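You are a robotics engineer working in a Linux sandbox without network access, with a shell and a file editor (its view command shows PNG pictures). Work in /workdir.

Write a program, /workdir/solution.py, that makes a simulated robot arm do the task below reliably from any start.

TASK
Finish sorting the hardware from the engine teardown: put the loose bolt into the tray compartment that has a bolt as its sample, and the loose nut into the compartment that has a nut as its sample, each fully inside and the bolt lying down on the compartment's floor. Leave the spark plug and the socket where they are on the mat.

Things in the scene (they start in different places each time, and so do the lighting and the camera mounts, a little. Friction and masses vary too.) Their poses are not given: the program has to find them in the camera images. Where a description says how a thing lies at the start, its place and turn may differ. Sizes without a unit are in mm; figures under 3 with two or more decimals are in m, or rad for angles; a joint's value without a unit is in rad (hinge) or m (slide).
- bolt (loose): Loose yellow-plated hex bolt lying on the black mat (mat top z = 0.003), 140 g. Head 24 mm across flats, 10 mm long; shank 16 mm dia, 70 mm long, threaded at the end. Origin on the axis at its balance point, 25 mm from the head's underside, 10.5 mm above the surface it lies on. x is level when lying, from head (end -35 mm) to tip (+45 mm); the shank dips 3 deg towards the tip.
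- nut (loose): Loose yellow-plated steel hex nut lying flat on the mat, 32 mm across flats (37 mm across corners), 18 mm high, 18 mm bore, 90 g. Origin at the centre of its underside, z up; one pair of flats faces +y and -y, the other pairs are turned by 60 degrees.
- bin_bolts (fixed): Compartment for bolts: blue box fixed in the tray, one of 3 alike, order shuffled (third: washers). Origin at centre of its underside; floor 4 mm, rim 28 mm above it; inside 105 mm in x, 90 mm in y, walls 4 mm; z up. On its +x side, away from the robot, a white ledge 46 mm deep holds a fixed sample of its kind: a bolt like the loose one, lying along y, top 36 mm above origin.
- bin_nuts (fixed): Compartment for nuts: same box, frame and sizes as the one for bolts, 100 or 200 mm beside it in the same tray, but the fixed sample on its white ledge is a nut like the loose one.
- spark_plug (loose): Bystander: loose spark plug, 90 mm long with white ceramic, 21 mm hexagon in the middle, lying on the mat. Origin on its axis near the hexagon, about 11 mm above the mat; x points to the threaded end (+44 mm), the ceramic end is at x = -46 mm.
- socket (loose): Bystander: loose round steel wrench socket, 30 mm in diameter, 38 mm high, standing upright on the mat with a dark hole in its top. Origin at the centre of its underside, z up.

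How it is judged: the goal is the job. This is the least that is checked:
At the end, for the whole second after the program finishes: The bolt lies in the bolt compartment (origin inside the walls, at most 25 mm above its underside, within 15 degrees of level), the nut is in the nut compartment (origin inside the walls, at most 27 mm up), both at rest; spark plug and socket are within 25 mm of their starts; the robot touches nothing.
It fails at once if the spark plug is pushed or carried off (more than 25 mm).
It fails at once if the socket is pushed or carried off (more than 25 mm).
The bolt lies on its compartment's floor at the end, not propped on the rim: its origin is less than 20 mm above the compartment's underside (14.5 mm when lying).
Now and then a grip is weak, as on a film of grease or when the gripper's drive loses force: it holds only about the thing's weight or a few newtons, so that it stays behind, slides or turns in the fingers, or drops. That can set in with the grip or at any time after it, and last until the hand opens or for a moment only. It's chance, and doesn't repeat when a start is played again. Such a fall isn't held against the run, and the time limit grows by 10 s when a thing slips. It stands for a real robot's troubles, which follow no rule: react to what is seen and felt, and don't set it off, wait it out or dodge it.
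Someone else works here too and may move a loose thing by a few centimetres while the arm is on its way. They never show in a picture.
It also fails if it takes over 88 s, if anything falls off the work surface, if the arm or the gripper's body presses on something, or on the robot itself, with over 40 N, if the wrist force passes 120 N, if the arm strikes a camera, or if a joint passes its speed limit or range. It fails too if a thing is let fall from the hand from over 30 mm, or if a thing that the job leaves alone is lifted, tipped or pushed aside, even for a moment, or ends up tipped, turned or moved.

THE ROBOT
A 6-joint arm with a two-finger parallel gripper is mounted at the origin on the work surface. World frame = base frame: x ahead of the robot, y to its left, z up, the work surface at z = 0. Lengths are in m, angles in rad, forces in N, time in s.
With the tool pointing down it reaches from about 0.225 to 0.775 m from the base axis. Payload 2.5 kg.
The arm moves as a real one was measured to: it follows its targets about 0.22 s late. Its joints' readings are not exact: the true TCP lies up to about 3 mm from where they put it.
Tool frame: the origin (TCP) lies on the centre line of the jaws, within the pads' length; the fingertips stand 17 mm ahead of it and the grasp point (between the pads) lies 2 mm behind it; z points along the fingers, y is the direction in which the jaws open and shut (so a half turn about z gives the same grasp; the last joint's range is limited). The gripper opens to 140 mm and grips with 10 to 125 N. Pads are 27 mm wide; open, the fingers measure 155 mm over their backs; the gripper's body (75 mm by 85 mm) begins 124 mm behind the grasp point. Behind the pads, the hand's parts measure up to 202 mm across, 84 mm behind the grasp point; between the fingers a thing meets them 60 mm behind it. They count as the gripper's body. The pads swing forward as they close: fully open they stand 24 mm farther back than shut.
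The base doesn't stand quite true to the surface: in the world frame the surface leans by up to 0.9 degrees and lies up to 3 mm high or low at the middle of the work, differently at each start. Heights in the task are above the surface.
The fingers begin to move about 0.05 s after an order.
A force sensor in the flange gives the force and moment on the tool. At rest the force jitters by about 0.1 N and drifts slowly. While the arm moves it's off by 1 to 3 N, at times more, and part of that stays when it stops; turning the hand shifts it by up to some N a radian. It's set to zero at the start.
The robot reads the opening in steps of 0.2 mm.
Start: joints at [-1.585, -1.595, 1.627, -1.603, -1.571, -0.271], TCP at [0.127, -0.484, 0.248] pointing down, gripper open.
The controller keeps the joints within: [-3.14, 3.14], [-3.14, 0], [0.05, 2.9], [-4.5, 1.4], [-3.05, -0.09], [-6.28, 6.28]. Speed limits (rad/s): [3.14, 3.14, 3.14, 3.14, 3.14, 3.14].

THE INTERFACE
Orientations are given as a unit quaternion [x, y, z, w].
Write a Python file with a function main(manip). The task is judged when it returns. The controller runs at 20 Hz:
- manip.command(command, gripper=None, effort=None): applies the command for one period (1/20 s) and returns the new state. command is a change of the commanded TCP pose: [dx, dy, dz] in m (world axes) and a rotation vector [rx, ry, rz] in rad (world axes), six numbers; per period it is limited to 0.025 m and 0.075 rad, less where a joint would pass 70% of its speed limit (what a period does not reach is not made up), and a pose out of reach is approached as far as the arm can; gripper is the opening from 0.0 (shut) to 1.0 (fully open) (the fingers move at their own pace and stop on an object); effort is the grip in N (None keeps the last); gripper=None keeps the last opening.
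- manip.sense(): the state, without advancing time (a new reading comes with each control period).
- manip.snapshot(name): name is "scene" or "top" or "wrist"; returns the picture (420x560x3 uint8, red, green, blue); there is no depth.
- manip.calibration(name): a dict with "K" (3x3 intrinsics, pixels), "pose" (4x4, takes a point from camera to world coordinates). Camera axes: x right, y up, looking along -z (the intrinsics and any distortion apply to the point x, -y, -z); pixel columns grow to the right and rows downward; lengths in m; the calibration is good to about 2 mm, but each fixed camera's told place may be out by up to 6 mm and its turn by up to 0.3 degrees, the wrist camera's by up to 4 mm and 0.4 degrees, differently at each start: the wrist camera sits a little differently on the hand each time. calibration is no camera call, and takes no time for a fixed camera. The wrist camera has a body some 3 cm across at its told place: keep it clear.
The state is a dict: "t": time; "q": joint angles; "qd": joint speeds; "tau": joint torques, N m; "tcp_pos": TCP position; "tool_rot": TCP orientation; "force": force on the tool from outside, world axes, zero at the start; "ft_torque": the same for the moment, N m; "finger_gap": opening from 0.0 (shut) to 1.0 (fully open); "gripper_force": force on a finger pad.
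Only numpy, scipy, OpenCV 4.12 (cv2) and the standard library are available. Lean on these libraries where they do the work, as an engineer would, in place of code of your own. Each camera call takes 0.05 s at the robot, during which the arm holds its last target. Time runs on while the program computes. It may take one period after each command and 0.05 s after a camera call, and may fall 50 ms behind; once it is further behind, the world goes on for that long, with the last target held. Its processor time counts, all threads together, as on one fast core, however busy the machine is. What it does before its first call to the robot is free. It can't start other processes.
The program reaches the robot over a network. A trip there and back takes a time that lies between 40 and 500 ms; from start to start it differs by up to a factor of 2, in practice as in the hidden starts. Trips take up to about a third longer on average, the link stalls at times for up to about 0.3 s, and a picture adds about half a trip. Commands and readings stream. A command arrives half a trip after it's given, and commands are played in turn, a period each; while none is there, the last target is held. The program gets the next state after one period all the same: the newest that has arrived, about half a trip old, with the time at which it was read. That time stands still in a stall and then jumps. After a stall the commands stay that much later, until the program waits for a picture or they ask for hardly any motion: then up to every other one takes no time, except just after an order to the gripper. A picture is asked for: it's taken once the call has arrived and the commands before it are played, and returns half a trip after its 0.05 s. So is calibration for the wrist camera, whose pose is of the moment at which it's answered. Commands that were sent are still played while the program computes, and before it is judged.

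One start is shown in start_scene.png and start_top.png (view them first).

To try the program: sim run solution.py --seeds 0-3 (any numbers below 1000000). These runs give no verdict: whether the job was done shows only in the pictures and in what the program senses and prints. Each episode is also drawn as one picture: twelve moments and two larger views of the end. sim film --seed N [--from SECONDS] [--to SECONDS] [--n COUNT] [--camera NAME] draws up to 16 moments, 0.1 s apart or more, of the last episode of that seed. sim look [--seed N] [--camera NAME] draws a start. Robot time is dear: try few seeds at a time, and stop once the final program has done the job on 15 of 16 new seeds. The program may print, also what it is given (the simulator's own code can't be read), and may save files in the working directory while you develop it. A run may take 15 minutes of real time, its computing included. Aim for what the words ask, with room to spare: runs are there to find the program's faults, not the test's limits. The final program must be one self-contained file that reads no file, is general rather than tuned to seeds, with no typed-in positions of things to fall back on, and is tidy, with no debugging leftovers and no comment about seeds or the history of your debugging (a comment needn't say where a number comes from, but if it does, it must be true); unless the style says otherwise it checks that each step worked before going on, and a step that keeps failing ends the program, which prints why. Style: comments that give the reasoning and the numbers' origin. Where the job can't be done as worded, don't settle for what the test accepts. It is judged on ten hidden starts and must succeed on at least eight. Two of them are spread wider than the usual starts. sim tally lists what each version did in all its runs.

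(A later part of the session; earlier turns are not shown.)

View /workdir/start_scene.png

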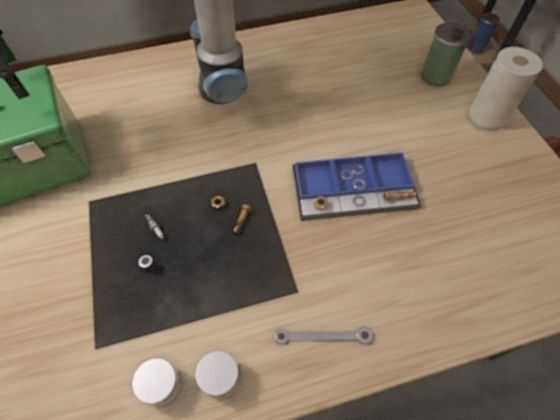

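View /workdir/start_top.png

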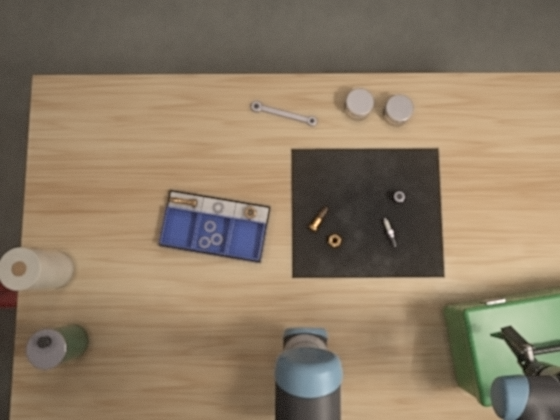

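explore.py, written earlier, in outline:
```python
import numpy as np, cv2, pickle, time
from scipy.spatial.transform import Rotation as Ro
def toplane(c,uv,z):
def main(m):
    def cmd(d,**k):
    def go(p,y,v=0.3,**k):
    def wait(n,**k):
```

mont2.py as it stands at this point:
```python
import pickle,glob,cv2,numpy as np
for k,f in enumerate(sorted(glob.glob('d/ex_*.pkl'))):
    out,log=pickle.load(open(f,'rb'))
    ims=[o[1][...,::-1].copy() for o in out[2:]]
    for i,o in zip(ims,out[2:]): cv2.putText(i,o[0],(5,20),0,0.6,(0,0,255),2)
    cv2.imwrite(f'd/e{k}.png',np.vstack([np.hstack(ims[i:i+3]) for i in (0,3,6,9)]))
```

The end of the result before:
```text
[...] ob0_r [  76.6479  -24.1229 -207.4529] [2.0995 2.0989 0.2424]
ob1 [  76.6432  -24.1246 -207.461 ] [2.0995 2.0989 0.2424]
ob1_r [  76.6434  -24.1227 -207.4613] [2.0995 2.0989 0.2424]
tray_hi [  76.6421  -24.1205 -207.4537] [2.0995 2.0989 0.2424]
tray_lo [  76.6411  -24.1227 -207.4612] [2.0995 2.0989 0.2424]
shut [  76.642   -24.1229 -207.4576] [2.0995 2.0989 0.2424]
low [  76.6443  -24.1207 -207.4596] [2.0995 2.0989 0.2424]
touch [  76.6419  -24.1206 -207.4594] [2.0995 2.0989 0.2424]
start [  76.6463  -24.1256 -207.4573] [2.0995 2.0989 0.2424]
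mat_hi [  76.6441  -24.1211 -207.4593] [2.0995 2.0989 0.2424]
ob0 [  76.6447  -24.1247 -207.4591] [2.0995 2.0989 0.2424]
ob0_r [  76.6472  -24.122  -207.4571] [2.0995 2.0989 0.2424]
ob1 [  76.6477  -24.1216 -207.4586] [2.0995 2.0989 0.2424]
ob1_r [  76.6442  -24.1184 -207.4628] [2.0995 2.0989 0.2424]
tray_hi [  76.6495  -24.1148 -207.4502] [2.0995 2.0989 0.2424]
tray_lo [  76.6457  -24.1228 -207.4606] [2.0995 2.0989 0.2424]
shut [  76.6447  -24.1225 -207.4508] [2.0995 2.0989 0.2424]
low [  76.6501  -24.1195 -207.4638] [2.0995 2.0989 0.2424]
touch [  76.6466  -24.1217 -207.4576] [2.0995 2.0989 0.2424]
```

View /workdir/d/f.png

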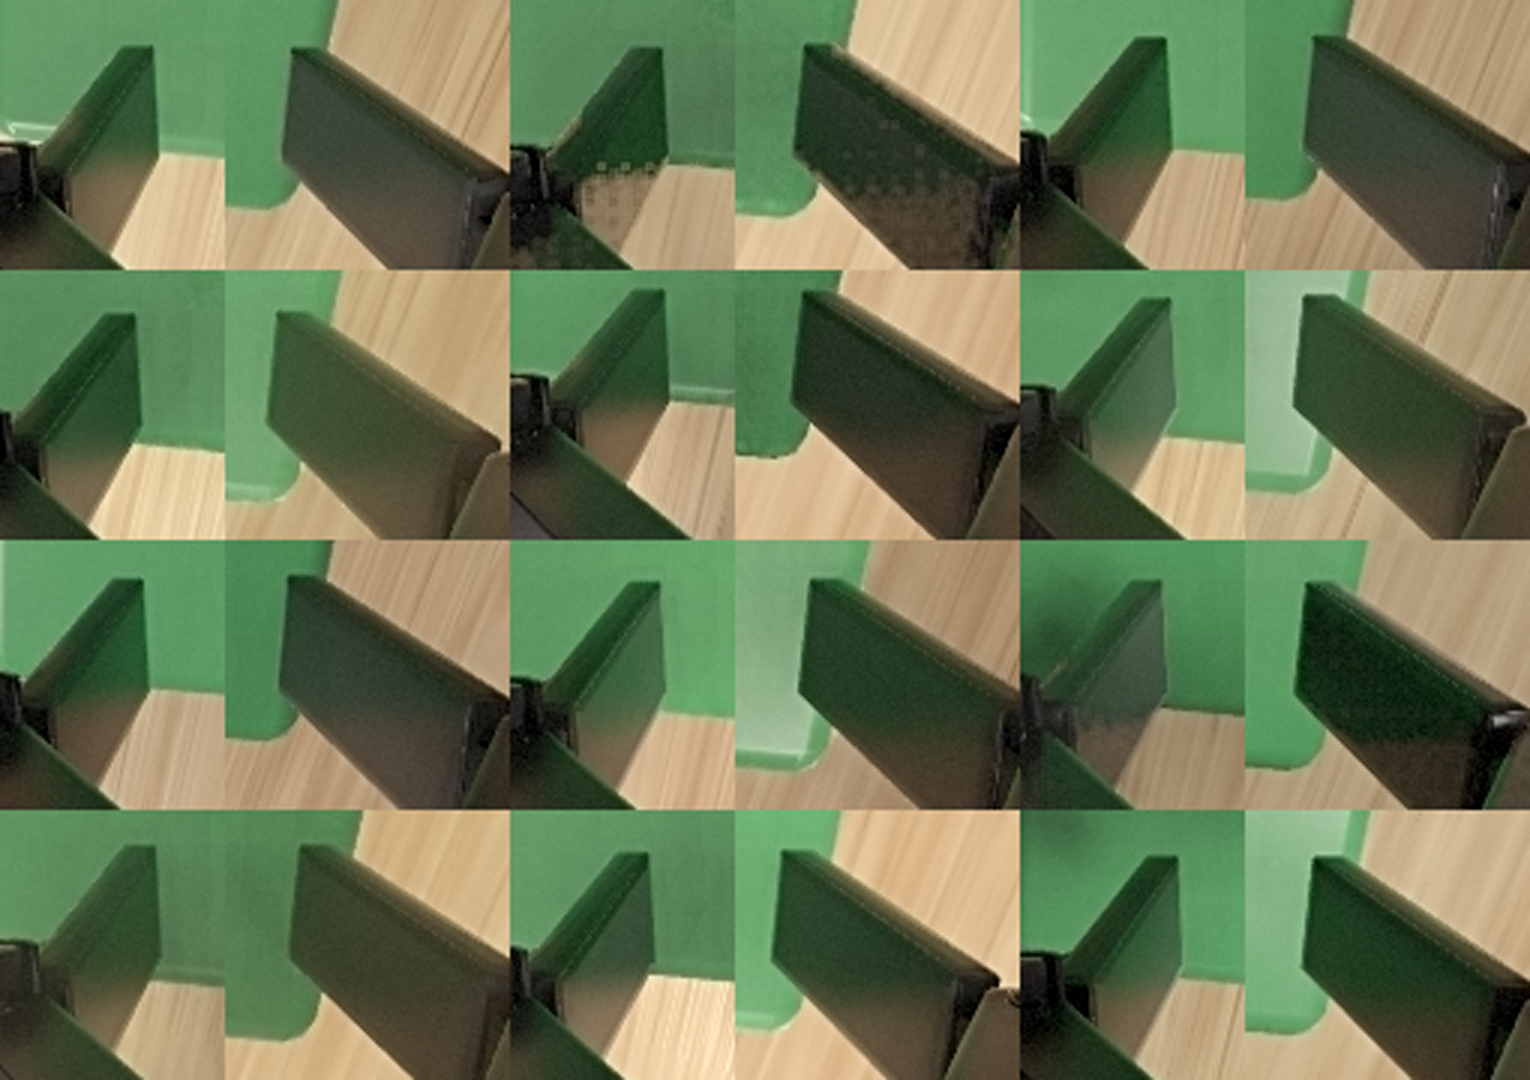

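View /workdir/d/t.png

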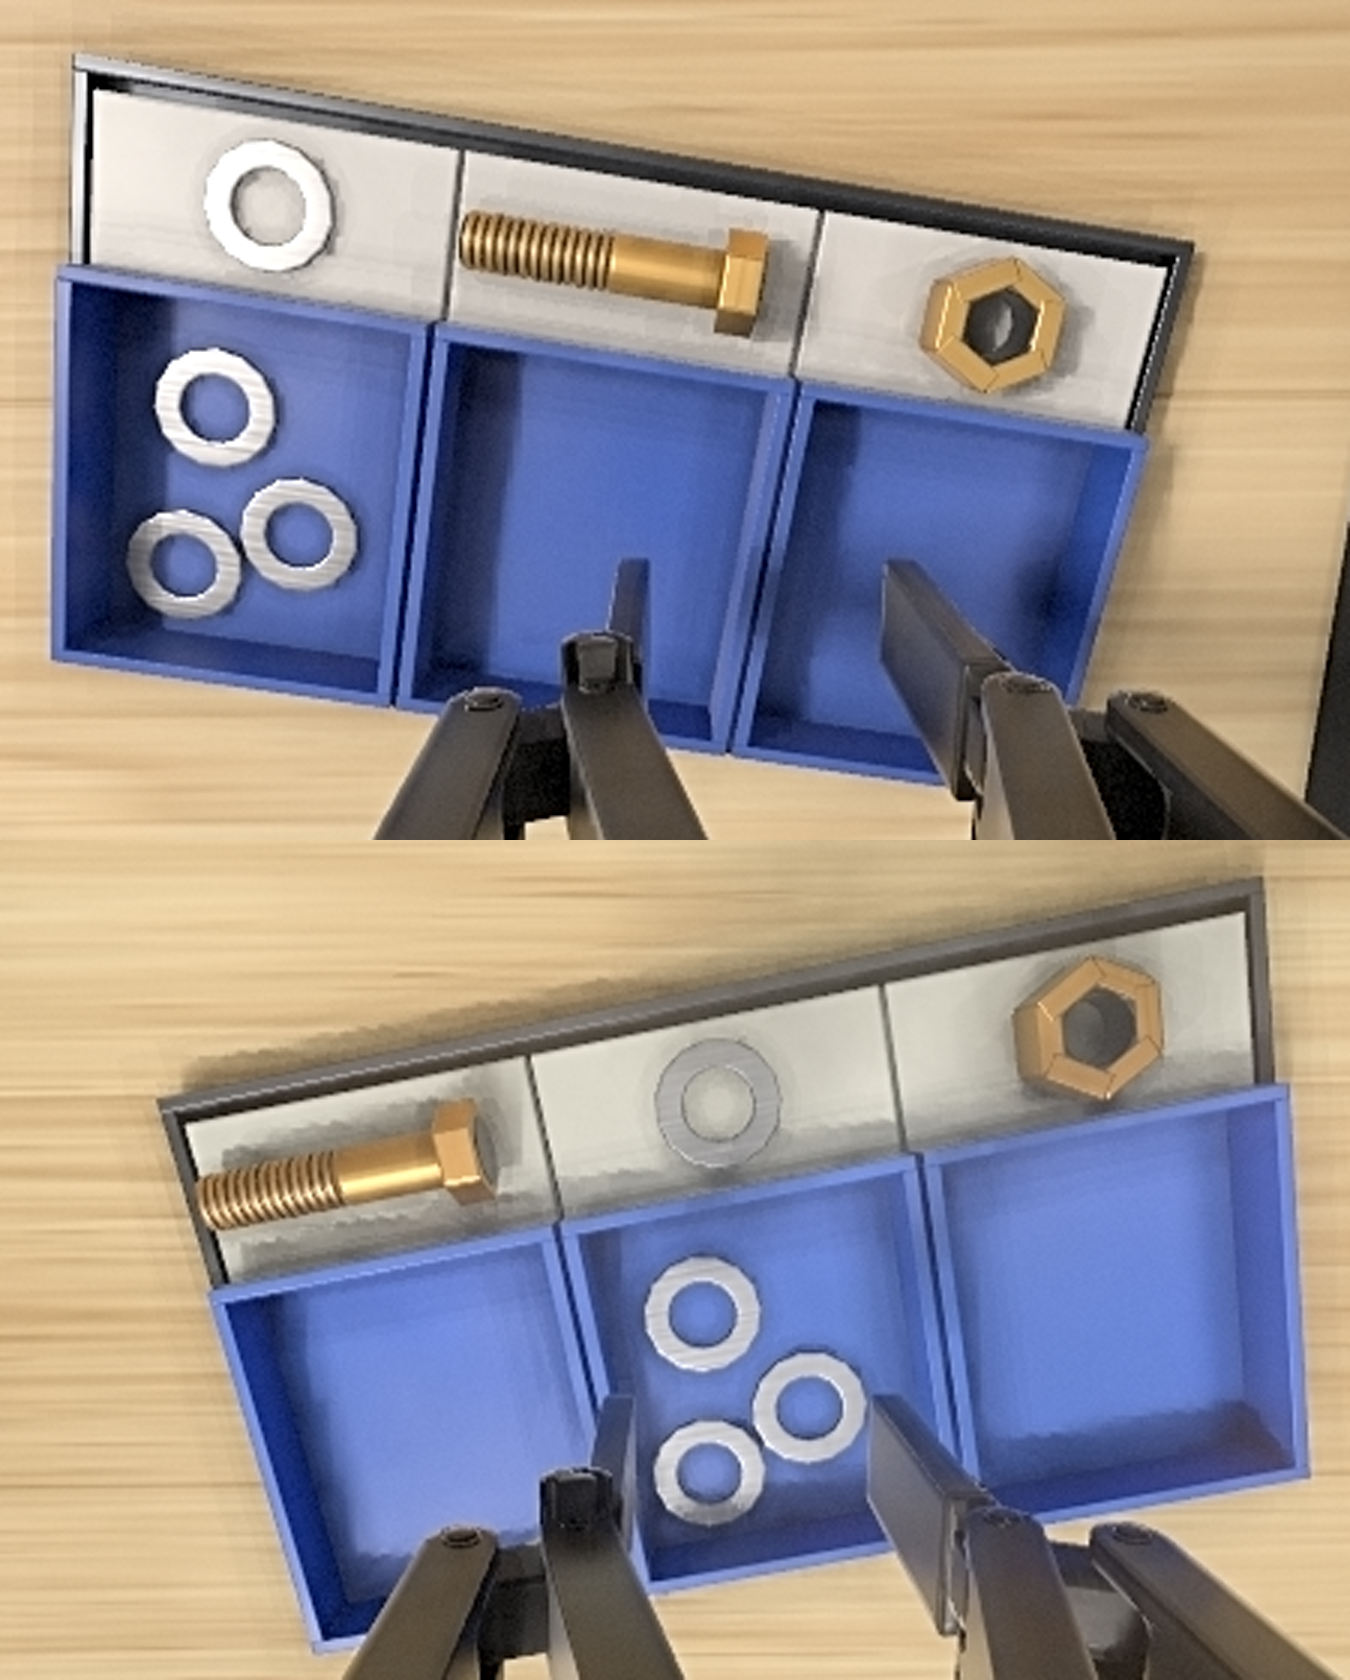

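```bash
cd /workdir; cat > ba.py <<'E'
import pickle,glob,cv2,numpy as np,time
from scipy.spatial.transform import Rotation as Ro
from scipy.optimize import least_squares
from scipy.ndimage import map_coordinates
from explore import toplane
np.set_printoptions(precision=3,suppress=True,linewidth=170)
def pose(p,q):
    T=np.eye(4);T[:3,:3]=Ro.from_quat(q).as_matrix();T[:3,3]=p;return T
def proj(K,T,P,f=0,k=0):
    c=(P-T[:3,3])@T[:3,:3]; x=np.c_[c[:,0],-c[:,1]]/-c[:,2:]
    x=x*(1+f+k*(x*x).sum(1,keepdims=True))
    return x*K[0,0]+K[:2,2]
def meas(field,uv,n,r,thr):
    s=np.arange(-r,r+.01,0.5); pts=uv[:,None]+s[None,:,None]*n[:,None]
    pr=map_coordinates(field,[pts[...,1],pts[...,0]],order=1,mode='nearest')
    g=pr[:,4:]-pr[:,:-4]; s=s[2:-2]
    i=np.clip(g.argmax(1),2,g.shape[1]-3); a=np.arange(len(i))
    w=np.stack([np.maximum(g[a,i+j]-0.4*g[a,i],0) for j in range(-2,3)],1)
    off=s[i]+(w*np.arange(-2,3)*.5).sum(1)/np.maximum(w.sum(1),1e-9)
    return uv+off[:,None]*n,(g[a,i]>thr)
def segs(L,step):
    P=[];Tn=[];N=[]
    for a,b,n in L:
        a,b=np.array(a,float),np.array(b,float);k=max(3,int(np.linalg.norm(b-a)/step))
        for t in (np.arange(k)+.5)/k: P.append(a+t*(b-a));Tn.append((b-a)/np.linalg.norm(b-a));N.append(n)
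    return np.array(P),np.array(Tn),np.array(N,float)
zt=-.007
FL=[]
for s in(-1,1):
    FL+=[((-.011,s*.07,zt),(.011,s*.07,zt),(0,-s,0)),((.0135,s*.0712,zt),(.0135,s*.075,zt),(0,0,1)),
         ((-.0135,s*.07,zt-.004),(-.0135,s*.07,zt-.03),(-1,0,0)),((.0135,s*.0775,zt-.004),(.0135,s*.0775,zt-.035),(0,s,0))]
FG=segs(FL,.0015)
def rect(step): return segs([((-.9,s,0),(.9,s,0),(0,s,0)) for s in(-1,1)]+[((s,-.9,0),(s,.9,0),(s,0,0)) for s in(-1,1)],step)
RC=rect(.04)
def mount(X,p):
    M=X.copy();M[:3,3]+=p[:3]*1e-3;M[:3,:3]=Ro.from_rotvec(np.radians(p[3:6])).as_matrix()@X[:3,:3];return M
def surf(p,xy): return (p[6]+p[7]*(xy[...,0]-.5)+p[8]*xy[...,1])*1e-3
def place(p,L,c,yaw,w,h,dz):
    R=np.array([[np.cos(yaw),-np.sin(yaw)],[np.sin(yaw),np.cos(yaw)]])
    xy=(L[:,:2]*[w/2,h/2])@R.T+c; z=surf(p,xy)+dz
    return np.c_[xy-dz*1e-3*p[7:9],z]
def world(p,kind,L):
    if kind=='f':return L
    if kind=='m':return place(p,L,p[9:11],p[11],p[12],p[13],.003)
    return place(p,L,p[14:16],p[16],.113,.298,.032+p[17]*1e-3)
def run(f,tags,free,truth):
    out,log=pickle.load(open(f,'rb')); V={o[0]:o for o in out}
    K=V['start'][2]['K'];s=V['start'][3];X=np.linalg.inv(pose(s['tcp_pos'],s['tool_rot']))@V['start'][2]['pose']
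    _,im,c,_=V['top'];hsv=cv2.cvtColor(im,cv2.COLOR_RGB2HSV)
    def box(m,z,near=None):
        n,l,st,ce=cv2.connectedComponentsWithStats(m.astype(np.uint8))
        k=1+np.argmax(st[1:,4]) if near is None else min(range(1,n),key=lambda i:np.hypot(*(ce[i]-near))+1000*(st[i,4]<5000))
        (x,y),(w,h),a=cv2.minAreaRect(toplane(c,np.argwhere(l==k)[:,::-1],z)[:,:2].astype(np.float32))
        if a>45:a-=90;w,h=h,w
        return [x,y,np.radians(a),w,h]
    mat=box(cv2.morphologyEx((hsv[...,2]<85).astype(np.uint8),cv2.MORPH_OPEN,np.ones((5,5))),0,(365,212))
    tr=box((hsv[...,0]>105)&(hsv[...,0]<130)&(hsv[...,1]>90),.03)
    p=np.r_[np.zeros(9),mat,tr[:3],0,0,0]
    sig=np.r_[[2.3]*3,[.23]*3,5,10,10,[1]*8,3,(.02,.1) if free else (1e-6,1e-6)]; p0=p.copy()
    for r in(16,6,3):
        obs=[]
        for tag in ['start']+tags:
            _,im,_,s=V[tag];T=pose(s['tcp_pos'],s['tool_rot']);I=im.astype(np.float32)
            for kind in(['f'] if tag=='start' else ['m','t']):
                L,Tn,N=FG if kind=='f' else RC; TT=np.eye(4) if kind=='f' else T;C=TT@mount(X,p)
                pr=lambda L:proj(K,C,world(p,kind,L),*p[18:20])
                uv=pr(L);t=pr(L+1e-3*Tn)-uv;n=np.c_[t[:,1],-t[:,0]];n/=np.linalg.norm(n,axis=1)[:,None];n*=np.sign(((pr(L+1e-3*N)-uv)*n).sum(1))[:,None]
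                field={'f':I[...,1],'m':I[...,0],'t':I[...,0]-I[...,2]}[kind]
                m,ok=meas(field,uv,n,min(r,10) if kind=='f' else r,20 if kind=='f' else 45)
                ok&=(uv>r).all(1)&(uv[:,0]<560-r)&(uv[:,1]<420-r)
                if kind!='f':
                    hw=s['finger_gap']*110+25
                    ok&=~((uv[:,1]>215)&(abs(uv[:,0]-318)<hw+(uv[:,1]-215)*1.7))
                if ok.sum():obs.append((tag,kind,TT,L[ok],m[ok],n[ok]))
        def res(p,parts=False):
            M=mount(X,p);R=[((proj(K,TT@M,world(p,k,L),*p[18:20])-m)*n).sum(1) for _,k,TT,L,m,n in obs]
            return R if parts else np.r_[np.concatenate(R),(p-p0)/sig*.5]
        p=least_squares(res,p,loss='soft_l1',f_scale=.4,x_scale='jac').x
    print(tags,'\n mount',p[:6],'surf',p[6:9],'mat',p[9:14],'tray',p[14:18],'f,k',p[18:]*100,' z@touch %.2f truth %.2f'%(surf(p,np.array([.3,0]))*1e3,truth))
    print('  ',[(o[0],o[1],len(r),round(np.median(r),2),round(np.median(abs(r)),2)) for o,r in zip(obs,res(p,True))].__repr__().replace('np.float64',''))
if __name__=='__main__':
  for f,tr in zip(sorted(glob.glob('d/ex_*.pkl')),(20.42-15.7,15.96-15.7)):
    for free in(0,1): run(f,['mat_hi','ob0','ob0_r','ob1','ob1_r','tray_hi','tray_lo','low'],free,tr)
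    run(f,['mat_hi','ob0','tray_hi'],0,tr)
    run(f,['mat_hi','ob0','ob1','tray_hi','tray_lo'],0,tr)
E
python3 ba.py
```

```text
['mat_hi', 'ob0', 'ob0_r', 'ob1', 'ob1_r', 'tray_hi', 'tray_lo', 'low'] 
 mount [2.696 0.283 1.611 0.031 0.121 0.186] surf [-3.954  4.287  6.117] mat [ 0.532 -0.2    0.002  0.4    0.46 ] tray [ 0.499  0.269 -0.16   3.668] f,k [0. 0.]  z@touch -4.81 truth 4.72
   [('start', 'f', 106, (0.43), (0.78)), ('mat_hi', 'm', 72, (0.01), (0.11)), ('mat_hi', 't', 11, (0.03), (0.03)), ('ob0', 'm', 91, (-0.09), (0.12)), ('ob0_r', 'm', 47, (-0.26), (0.26)), ('ob1', 'm', 48, (0.2), (0.21)), ('ob1_r', 'm', 36, (0.27), (0.27)), ('tray_hi', 'm', 29, (0.12), (0.12)), ('tray_hi', 't', 64, (0.01), (0.02)), ('tray_lo', 'm', 31, (-0.18), (0.18)), ('tray_lo', 't', 72, (0.02), (0.03)), ('low', 'm', 35, (0.17), (0.18))]
['mat_hi', 'ob0', 'ob0_r', 'ob1', 'ob1_r', 'tray_hi', 'tray_lo', 'low'] 
 mount [2.654 0.309 1.201 0.028 0.164 0.204] surf [-4.419  4.885  6.401] mat [ 0.532 -0.2    0.002  0.4    0.461] tray [ 0.5    0.269 -0.159  3.885] f,k [0.14  0.192]  z@touch -5.40 truth 4.72
   [('start', 'f', 106, (0.41), (0.78)), ('mat_hi', 'm', 72, (0.05), (0.1)), ('mat_hi', 't', 10, (0.05), (0.05)), ('ob0', 'm', 91, (-0.1), (0.14)), ('ob0_r', 'm', 47, (-0.24), (0.24)), ('ob1', 'm', 48, (0.18), (0.2)), ('ob1_r', 'm', 36, (0.24), (0.24)), ('tray_hi', 'm', 29, (0.11), (0.11)), ('tray_hi', 't', 64, (0.0), (0.02)), ('tray_lo', 'm', 31, (-0.17), (0.17)), ('tray_lo', 't', 73, (0.02), (0.03)), ('low', 'm', 35, (0.14), (0.17))]
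['mat_hi', 'ob0', 'tray_hi'] 
 mount [ 3.276 -0.291  1.872  0.016 -0.107 -0.128] surf [-1.145 -9.709 -5.209] mat [ 0.758 -0.196  0.005 -0.054  0.458] tray [ 0.497  0.27  -0.155  4.321] f,k [ 0. -0.]  z@touch 0.80 truth 4.72
   [('start', 'f', 106, (0.44), (0.46)), ('mat_hi', 'm', 29, (0.01), (0.07)), ('mat_hi', 't', 11, (-0.01), (0.07)), ('ob0', 'm', 64, (-0.02), (0.08)), ('tray_hi', 'm', 12, (0.05), (0.14)), ('tray_hi', 't', 63, (0.01), (0.04))]
['mat_hi', 'ob0', 'ob1', 'tray_hi', 'tray_lo'] 
 mount [2.712 0.464 1.567 0.071 0.129 0.204] surf [-2.303  7.414 11.797] mat [ 0.729 -0.2    0.003  0.007  0.46 ] tray [ 0.499  0.269 -0.163  0.341] f,k [ 0. -0.]  z@touch -3.79 truth 4.72
   [('start', 'f', 106, (0.41), (0.65)), ('mat_hi', 'm', 43, (0.02), (0.06)), ('mat_hi', 't', 11, (0.08), (0.09)), ('ob0', 'm', 90, (-0.05), (0.11)), ('ob1', 'm', 79, (0.0), (0.09)), ('tray_hi', 't', 64, (-0.02), (0.03)), ('tray_lo', 't', 73, (0.02), (0.04))]
['mat_hi', 'ob0', 'ob0_r', 'ob1', 'ob1_r', 'tray_hi', 'tray_lo', 'low'] 
 mount [ 1.283  3.361  2.459 -0.19   0.108  0.403] surf [ -1.749 -11.622  -6.719] mat [ 0.532 -0.199  0.004  0.4    0.46 ] tray [0.548 0.314 0.167 0.   ] f,k [-0. -0.]  z@touch 0.58 truth 0.26
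   [('start', 'f', 108, (0.73), (0.76)), ('mat_hi', 'm', 74, (0.05), (0.12)), ('ob0', 'm', 85, (-0.05), (0.14)), ('ob0_r', 'm', 30, (0.09), (0.16)), ('ob1', 'm', 35, (0.03), (0.14)), ('ob1_r', 'm', 24, (-0.23), (0.23)), ('tray_hi', 'm', 20, (-0.06), (0.11)), ('low', 'm', 35, (0.12), (0.14))]
['mat_hi', 'ob0', 'ob0_r', 'ob1', 'ob1_r', 'tray_hi', 'tray_lo', 'low'] 
 mount [ 1.279  3.369  2.523 -0.189  0.103  0.401] surf [ -1.66  -11.628  -6.748] mat [ 0.532 -0.199  0.004  0.4    0.46 ] tray [0.548 0.314 0.167 0.   ] f,k [-0.02 -0.04]  z@touch 0.67 truth 0.26
   [('start', 'f', 108, (0.73), (0.76)), ('mat_hi', 'm', 74, (0.04), (0.12)), ('ob0', 'm', 85, (-0.06), (0.14)), ('ob0_r', 'm', 30, (0.09), (0.17)), ('ob1', 'm', 35, (0.05), (0.14)), ('ob1_r', 'm', 24, (-0.23), (0.23)), ('tray_hi', 'm', 20, (-0.05), (0.11)), ('low', 'm', 35, (0.11), (0.15))]
['mat_hi', 'ob0', 'tray_hi'] 
 mount [ 2.059  2.71   2.757 -0.266 -0.127  0.183] surf [ -0.845 -17.106 -18.339] mat [ 0.501 -0.198  0.007  0.461  0.457] tray [0.548 0.314 0.167 0.   ] f,k [ 0. -0.]  z@touch 2.58 truth 0.26
   [('start', 'f', 108, (0.48), (0.5)), ('mat_hi', 'm', 43, (-0.03), (0.08)), ('ob0', 'm', 65, (-0.0), (0.13)), ('tray_hi', 'm', 12, (0.02), (0.09))]
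['mat_hi', 'ob0', 'ob1', 'tray_hi', 'tray_lo'] 
 mount [ 1.574  3.258  2.467 -0.179  0.058  0.322] surf [ -1.455 -13.201 -10.736] mat [ 0.533 -0.199  0.005  0.399  0.459] tray [0.559 0.313 0.169 0.07 ] f,k [-0. -0.]  z@touch 1.18 truth 0.26
   [('start', 'f', 108, (0.46), (0.5)), ('mat_hi', 'm', 75, (0.02), (0.1)), ('ob0', 'm', 84, (0.01), (0.14)), ('ob1', 'm', 36, (-0.06), (0.14)), ('tray_hi', 'm', 20, (-0.02), (0.09)), ('tray_hi', 't', 3, (0.01), (0.01)), ('tray_lo', 't', 15, (0.0), (0.0))]
```

```bash
cd /workdir; cat > fg.py <<'E'
from ba import *
import ba
def lines(g,zt,hw=.0135,th=.0075,xo=0):
    FL=[]
    for s in(-1,1):
        h=s*g/2
        FL+=[((-.011,h,zt),(.011,h,zt),(0,-s,0)),((hw,h+s*.0012,zt),(hw,h+s*.005,zt),(0,0,1)),
         ((-hw,h,zt-.004),(-hw,h,zt-.03),(-1,0,0)),((hw,h+s*th,zt-.004),(hw,h+s*th,zt-.035),(0,s,0))]
    return FL
def fit(im,K,X,g,zt,draw=None):
    Ls=[segs([l],.001) for l in lines(g,zt)]
    idx=np.concatenate([[i]*len(l[0]) for i,l in enumerate(Ls)]);L,Tn,N=[np.concatenate([l[k] for l in Ls]) for k in range(3)]
    p=np.zeros(6)
    for r in(10,5,3):
        pr=lambda L:proj(K,mount(X,p),L)
        uv=pr(L);t=pr(L+1e-3*Tn)-uv;n=np.c_[t[:,1],-t[:,0]];n/=np.linalg.norm(n,axis=1)[:,None];n*=np.sign(((pr(L+1e-3*N)-uv)*n).sum(1))[:,None]
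        m,ok=meas(im[...,1].astype(np.float32),uv,n,r,15)
        use=ok&(idx%4<2) if r<5 else ok
        f=lambda p:((proj(K,mount(X,p),L)-m)*n).sum(1)
        p=least_squares(lambda p:np.r_[f(p)[use],p/[2.3,2.3,2.3,.1,.1,.1]*.5],p,loss='soft_l1',f_scale=.4).x
    print(p,np.array([np.median(f(p)[ok&(idx==i)]) if (ok&(idx==i)).any() else np.nan for i in range(8)]))
    return p
ps=[]
for f in sorted(glob.glob('d/probe*.pkl')):
    d=pickle.load(open(f,'rb'));s=d['s'];X=np.linalg.inv(pose(s['tcp_pos'],s['tool_rot']))@d['wrist'][1]['pose'];K=d['wrist'][1]['K']
    ps.append(fit(d['wrist'][0],K,X,.14,-.007))
print(np.mean(ps,0),np.std(ps,0))
for f in sorted(glob.glob('d/ex_*.pkl')):
    V={o[0]:o for o in pickle.load(open(f,'rb'))[0]}
    for t,zt in(('start',-.007),('low',.0157),('touch',.0157)): print(t,end=' ');fit(V[t][1],K,X,V[t][3]['finger_gap']*.14,zt)
    cv2.imwrite('d/l.png',cv2.resize(np.hstack([V[t][1][200:330,230:400,::-1] for t in('low','touch')]),None,fx=4,fy=4))
E
python3 fg.py
```

```text
[ 2.35  -0.177  1.833  0.02   0.015 -0.061] [-0.014 -0.139  1.082  0.994 -0.011  0.094  0.672  1.434]
[ 1.832  0.079  2.701 -0.024  0.012  0.205] [ 0.015  0.176  0.94   1.43  -0.011 -0.158  1.194  1.082]
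[-0.624  0.761  4.032 -0.02   0.004  0.079] [-0.006  0.12   0.816  1.362  0.003 -0.151  0.983  1.06 ]
[ 1.216  3.534  2.521 -0.033  0.013  0.123] [ 0.011  0.159  0.835  1.207 -0.006 -0.15   1.219  0.703]
[-3.057 -0.276  0.283  0.013 -0.01  -0.045] [ 0.022 -0.088  1.155  0.844 -0.007  0.036  1.162  0.866]
[-1.248  1.137 -0.798 -0.033 -0.009  0.228] [-0.001  0.165  0.647  1.521 -0.026 -0.194  1.361  0.681]
[-0.331  1.751  3.582 -0.03   0.009  0.223] [-0.009  0.172  0.866  1.424  0.03  -0.159  0.76   1.24 ]
[-0.031 -0.035  4.918 -0.017  0.002  0.149] [-0.001  0.122  0.721  1.423 -0.009 -0.102  1.394  0.707]
[ 0.579  2.051  3.425  0.01   0.01  -0.067] [-0.025 -0.125  1.582  1.29   0.008  0.174  0.654  1.646]
[-0.571 -0.947  2.842  0.001  0.004  0.03 ] [ 0.     0.046  0.948  1.259 -0.025 -0.072  1.199  0.836]
[ 1.882  3.406 -0.257 -0.036  0.006  0.108] [-0.014  0.172  0.948  1.081 -0.022 -0.123  1.312  0.729]
[ 2.501 -0.739  0.969  0.009  0.017 -0.019] [ 0.002 -0.008  0.995  1.184 -0.011  0.068  0.929  1.15 ]
[ 0.375  0.879  2.171 -0.012  0.006  0.079] [1.595 1.458 1.714 0.02  0.008 0.106]
start [ 2.355 -0.179  1.893  0.019  0.013 -0.059] [-0.01  -0.091  1.103  0.949 -0.008  0.102  0.696  1.405]
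low [ 2.507 -0.321  1.742  0.005  0.012  0.006] [-0.041 -0.031 -1.642  0.127  0.015  0.022  0.707  1.08 ]
touch [ 1.373  0.322  4.541  0.004  0.013 -0.007] [ 0.09  -0.076 -0.716  1.346 -0.001  0.129  1.076 -2.809]
start [ 1.214  3.536  2.565 -0.032  0.013  0.12 ] [-0.004  0.169  0.848  1.22   0.    -0.131  1.252  0.736]
low [ 0.372  3.936  6.092 -0.016  0.007  0.014] [ 0.006  0.145    nan  1.358  0.013 -0.184  1.866  1.189]
touch [-0.196  4.256  7.233 -0.012  0.001 -0.019] [ 0.112  0.31     nan  1.998 -0.015 -0.083  2.097    nan]
```

```bash
cd /workdir; cat > r.py <<'E'
import pickle,glob,cv2,numpy as np
ims=[]
for f in sorted(glob.glob('d/ex_*.pkl')):
    out,log=pickle.load(open(f,'rb'));V={o[0]:o for o in out}
    for t in('mat_hi','ob0_r','ob1','tray_hi','tray_lo','low'):
        I=cv2.GaussianBlur(V[t][1].astype(np.float32),(0,0),.7); r=(I[...,0]-I[...,2])/(I.sum(2)+30)
        ims.append(cv2.applyColorMap(np.clip(r/.4*255,0,255).astype(np.uint8),cv2.COLORMAP_TURBO))
cv2.imwrite('d/r.png',np.vstack([np.hstack(ims[i:i+3]) for i in (0,3,6,9)]))
for p,s in log[55:135:2]: print(round(s['t'],2),np.round((s['tcp_pos']-p)*1e3,1),round(s['finger_gap']*140,1))
E
python3 r.py
```

View /workdir/d/r.png

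```text
4.27 [-35.5 -31.5   4.1] 140.0
4.37 [-23.1 -20.6   2.7] 140.0
4.47 [-13.4 -12.    1.6] 140.0
4.56 [-7.1 -6.4  0.8] 140.0
4.64 [-3.7 -3.3  0.4] 140.0
5.48 [-0.8  0.1  0.7] 140.0
5.58 [-7.1  1.2  6.4] 140.0
5.67 [-18.5   3.1  16.6] 140.0
5.78 [-33.9   5.7  30.6] 134.1
5.88 [-51.4   8.7  46.5] 107.3
5.98 [-68.1  11.4  61.6] 82.3
6.08 [-82.3  13.7  74.6] 59.4
6.16 [-93.9  15.6  85.2] 56.0
6.28 [-96.   15.8  87.4] 56.0
6.38 [-93.6  15.2  85.5] 56.0
6.47 [-91.5  14.8  83.5] 56.0
6.58 [-78.2  12.5  71.7] 56.0
6.68 [-62.    9.8  57.1] 56.0
6.78 [-43.7   6.8  40.5] 56.0
6.87 [-30.2   4.6  28. ] 56.0
6.97 [-16.1   2.4  14.9] 56.0
7.08 [-7.3  1.1  6.5] 56.0
7.18 [-3.2  0.5  2.8] 56.0
7.28 [-1.5  0.2  1.2] 56.0
8.12 [-0. -0.  0.] 56.0
8.22 [-0. -0. -0.] 56.0
8.32 [-0. -0. -0.] 56.0
8.43 [ 0.  0. -0.] 56.0
8.52 [-0. -0. -0.] 56.0
8.63 [-0. -0. -0.] 56.0
8.71 [-0. -0. -0.] 56.0
8.82 [-0. -0. -0.] 56.0
8.93 [ 0.  0. -0.] 56.0
9.03 [-0. -0. -0.] 56.0
9.12 [-0. -0. -0.] 56.0
9.23 [-0. -0. -0.] 56.0
9.33 [-0. -0. -0.] 56.0
9.43 [-0. -0. -0.] 56.0
9.53 [-0.  0. -0.] 56.0
9.62 [-0.  0. -0.] 56.0
```

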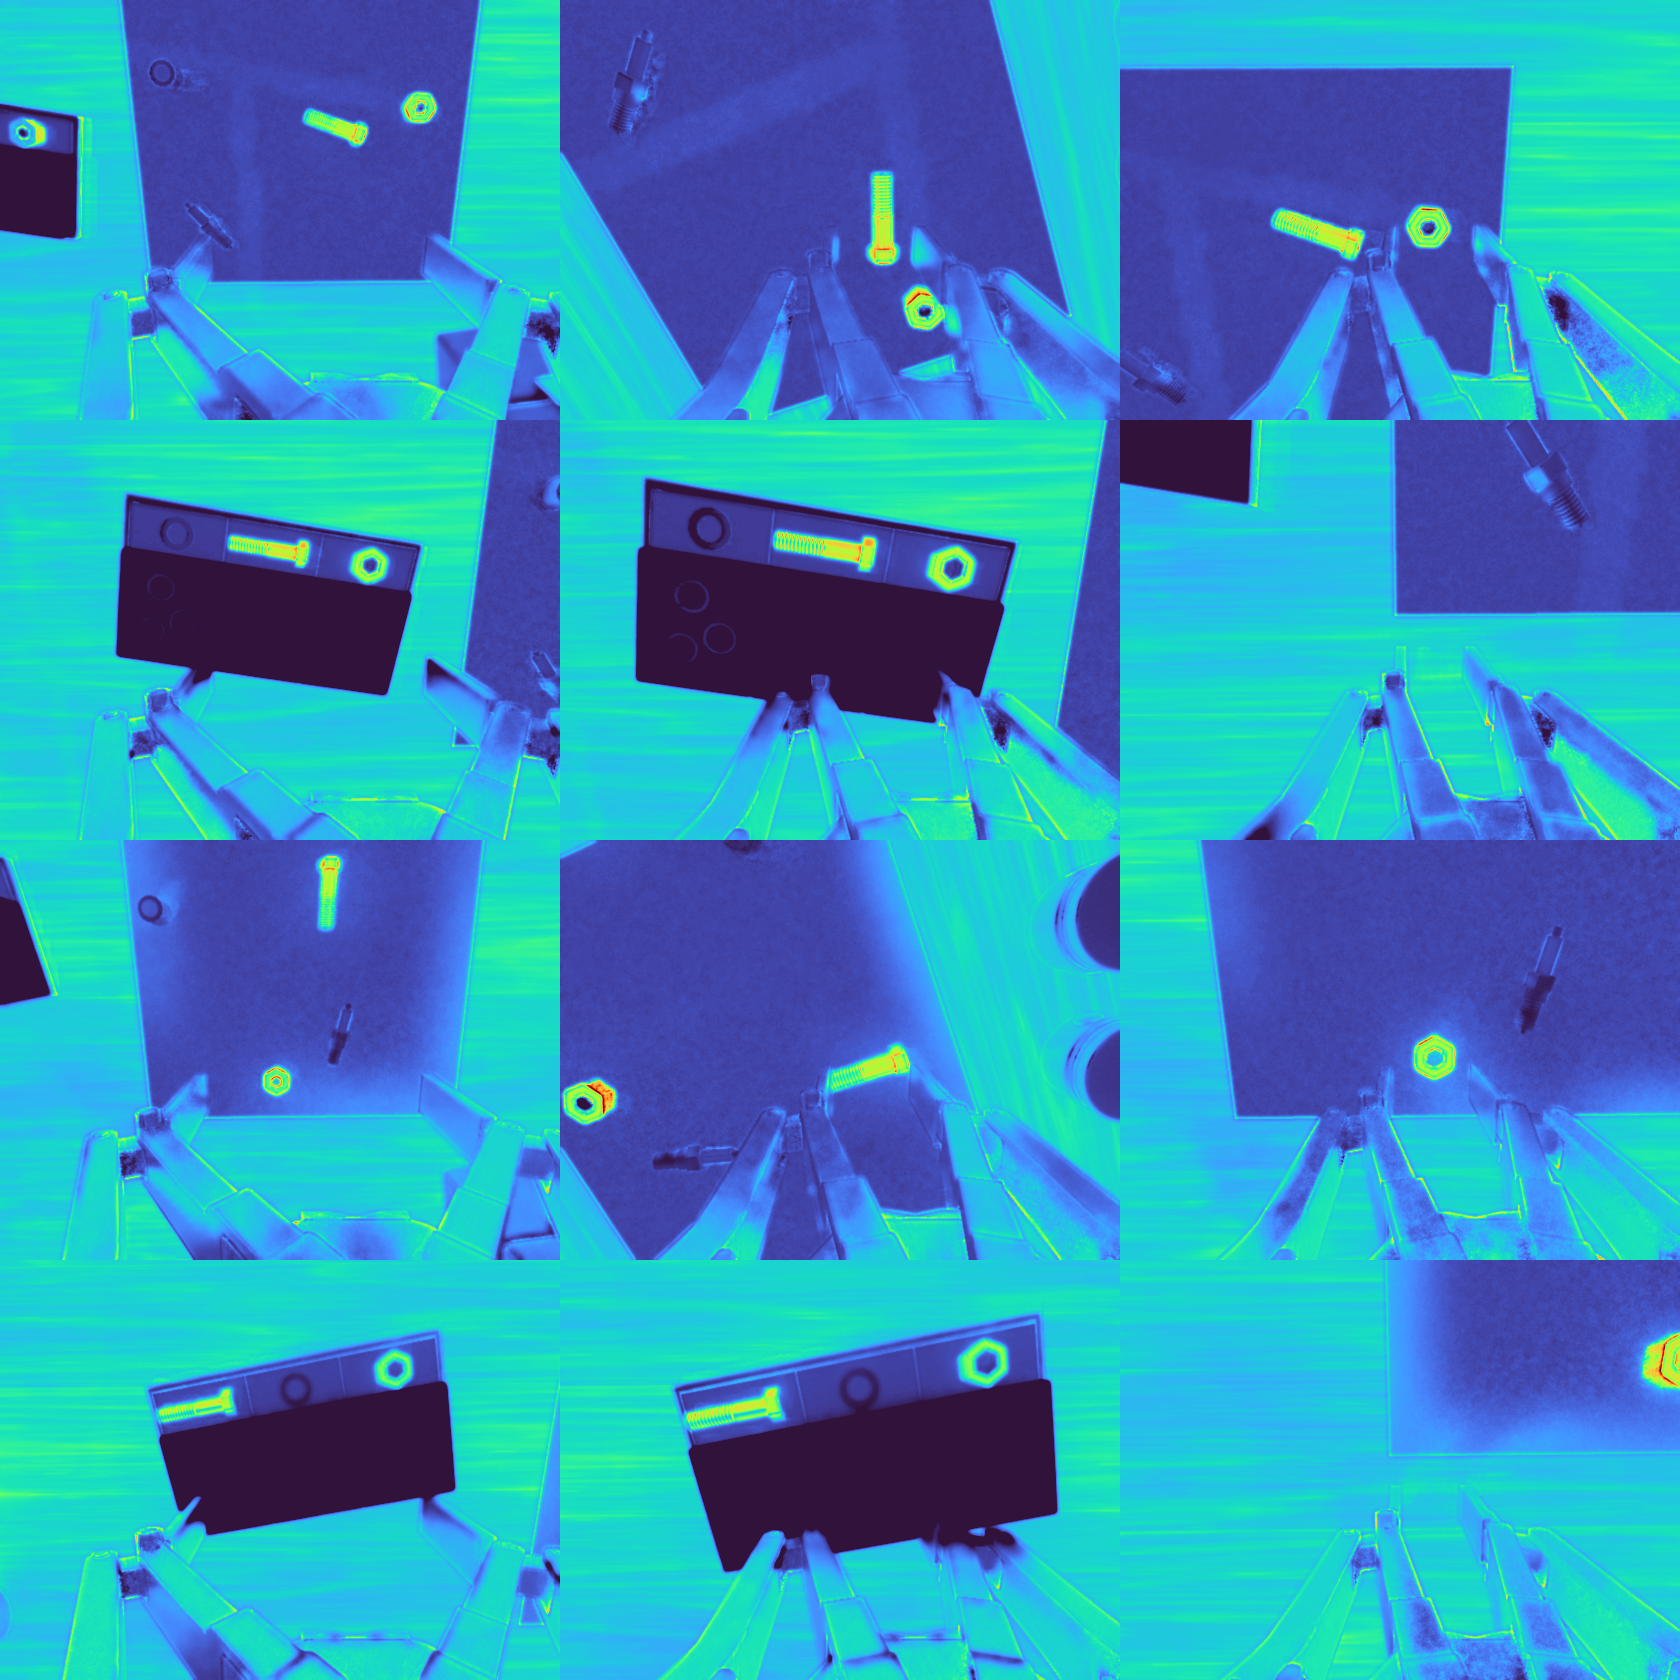

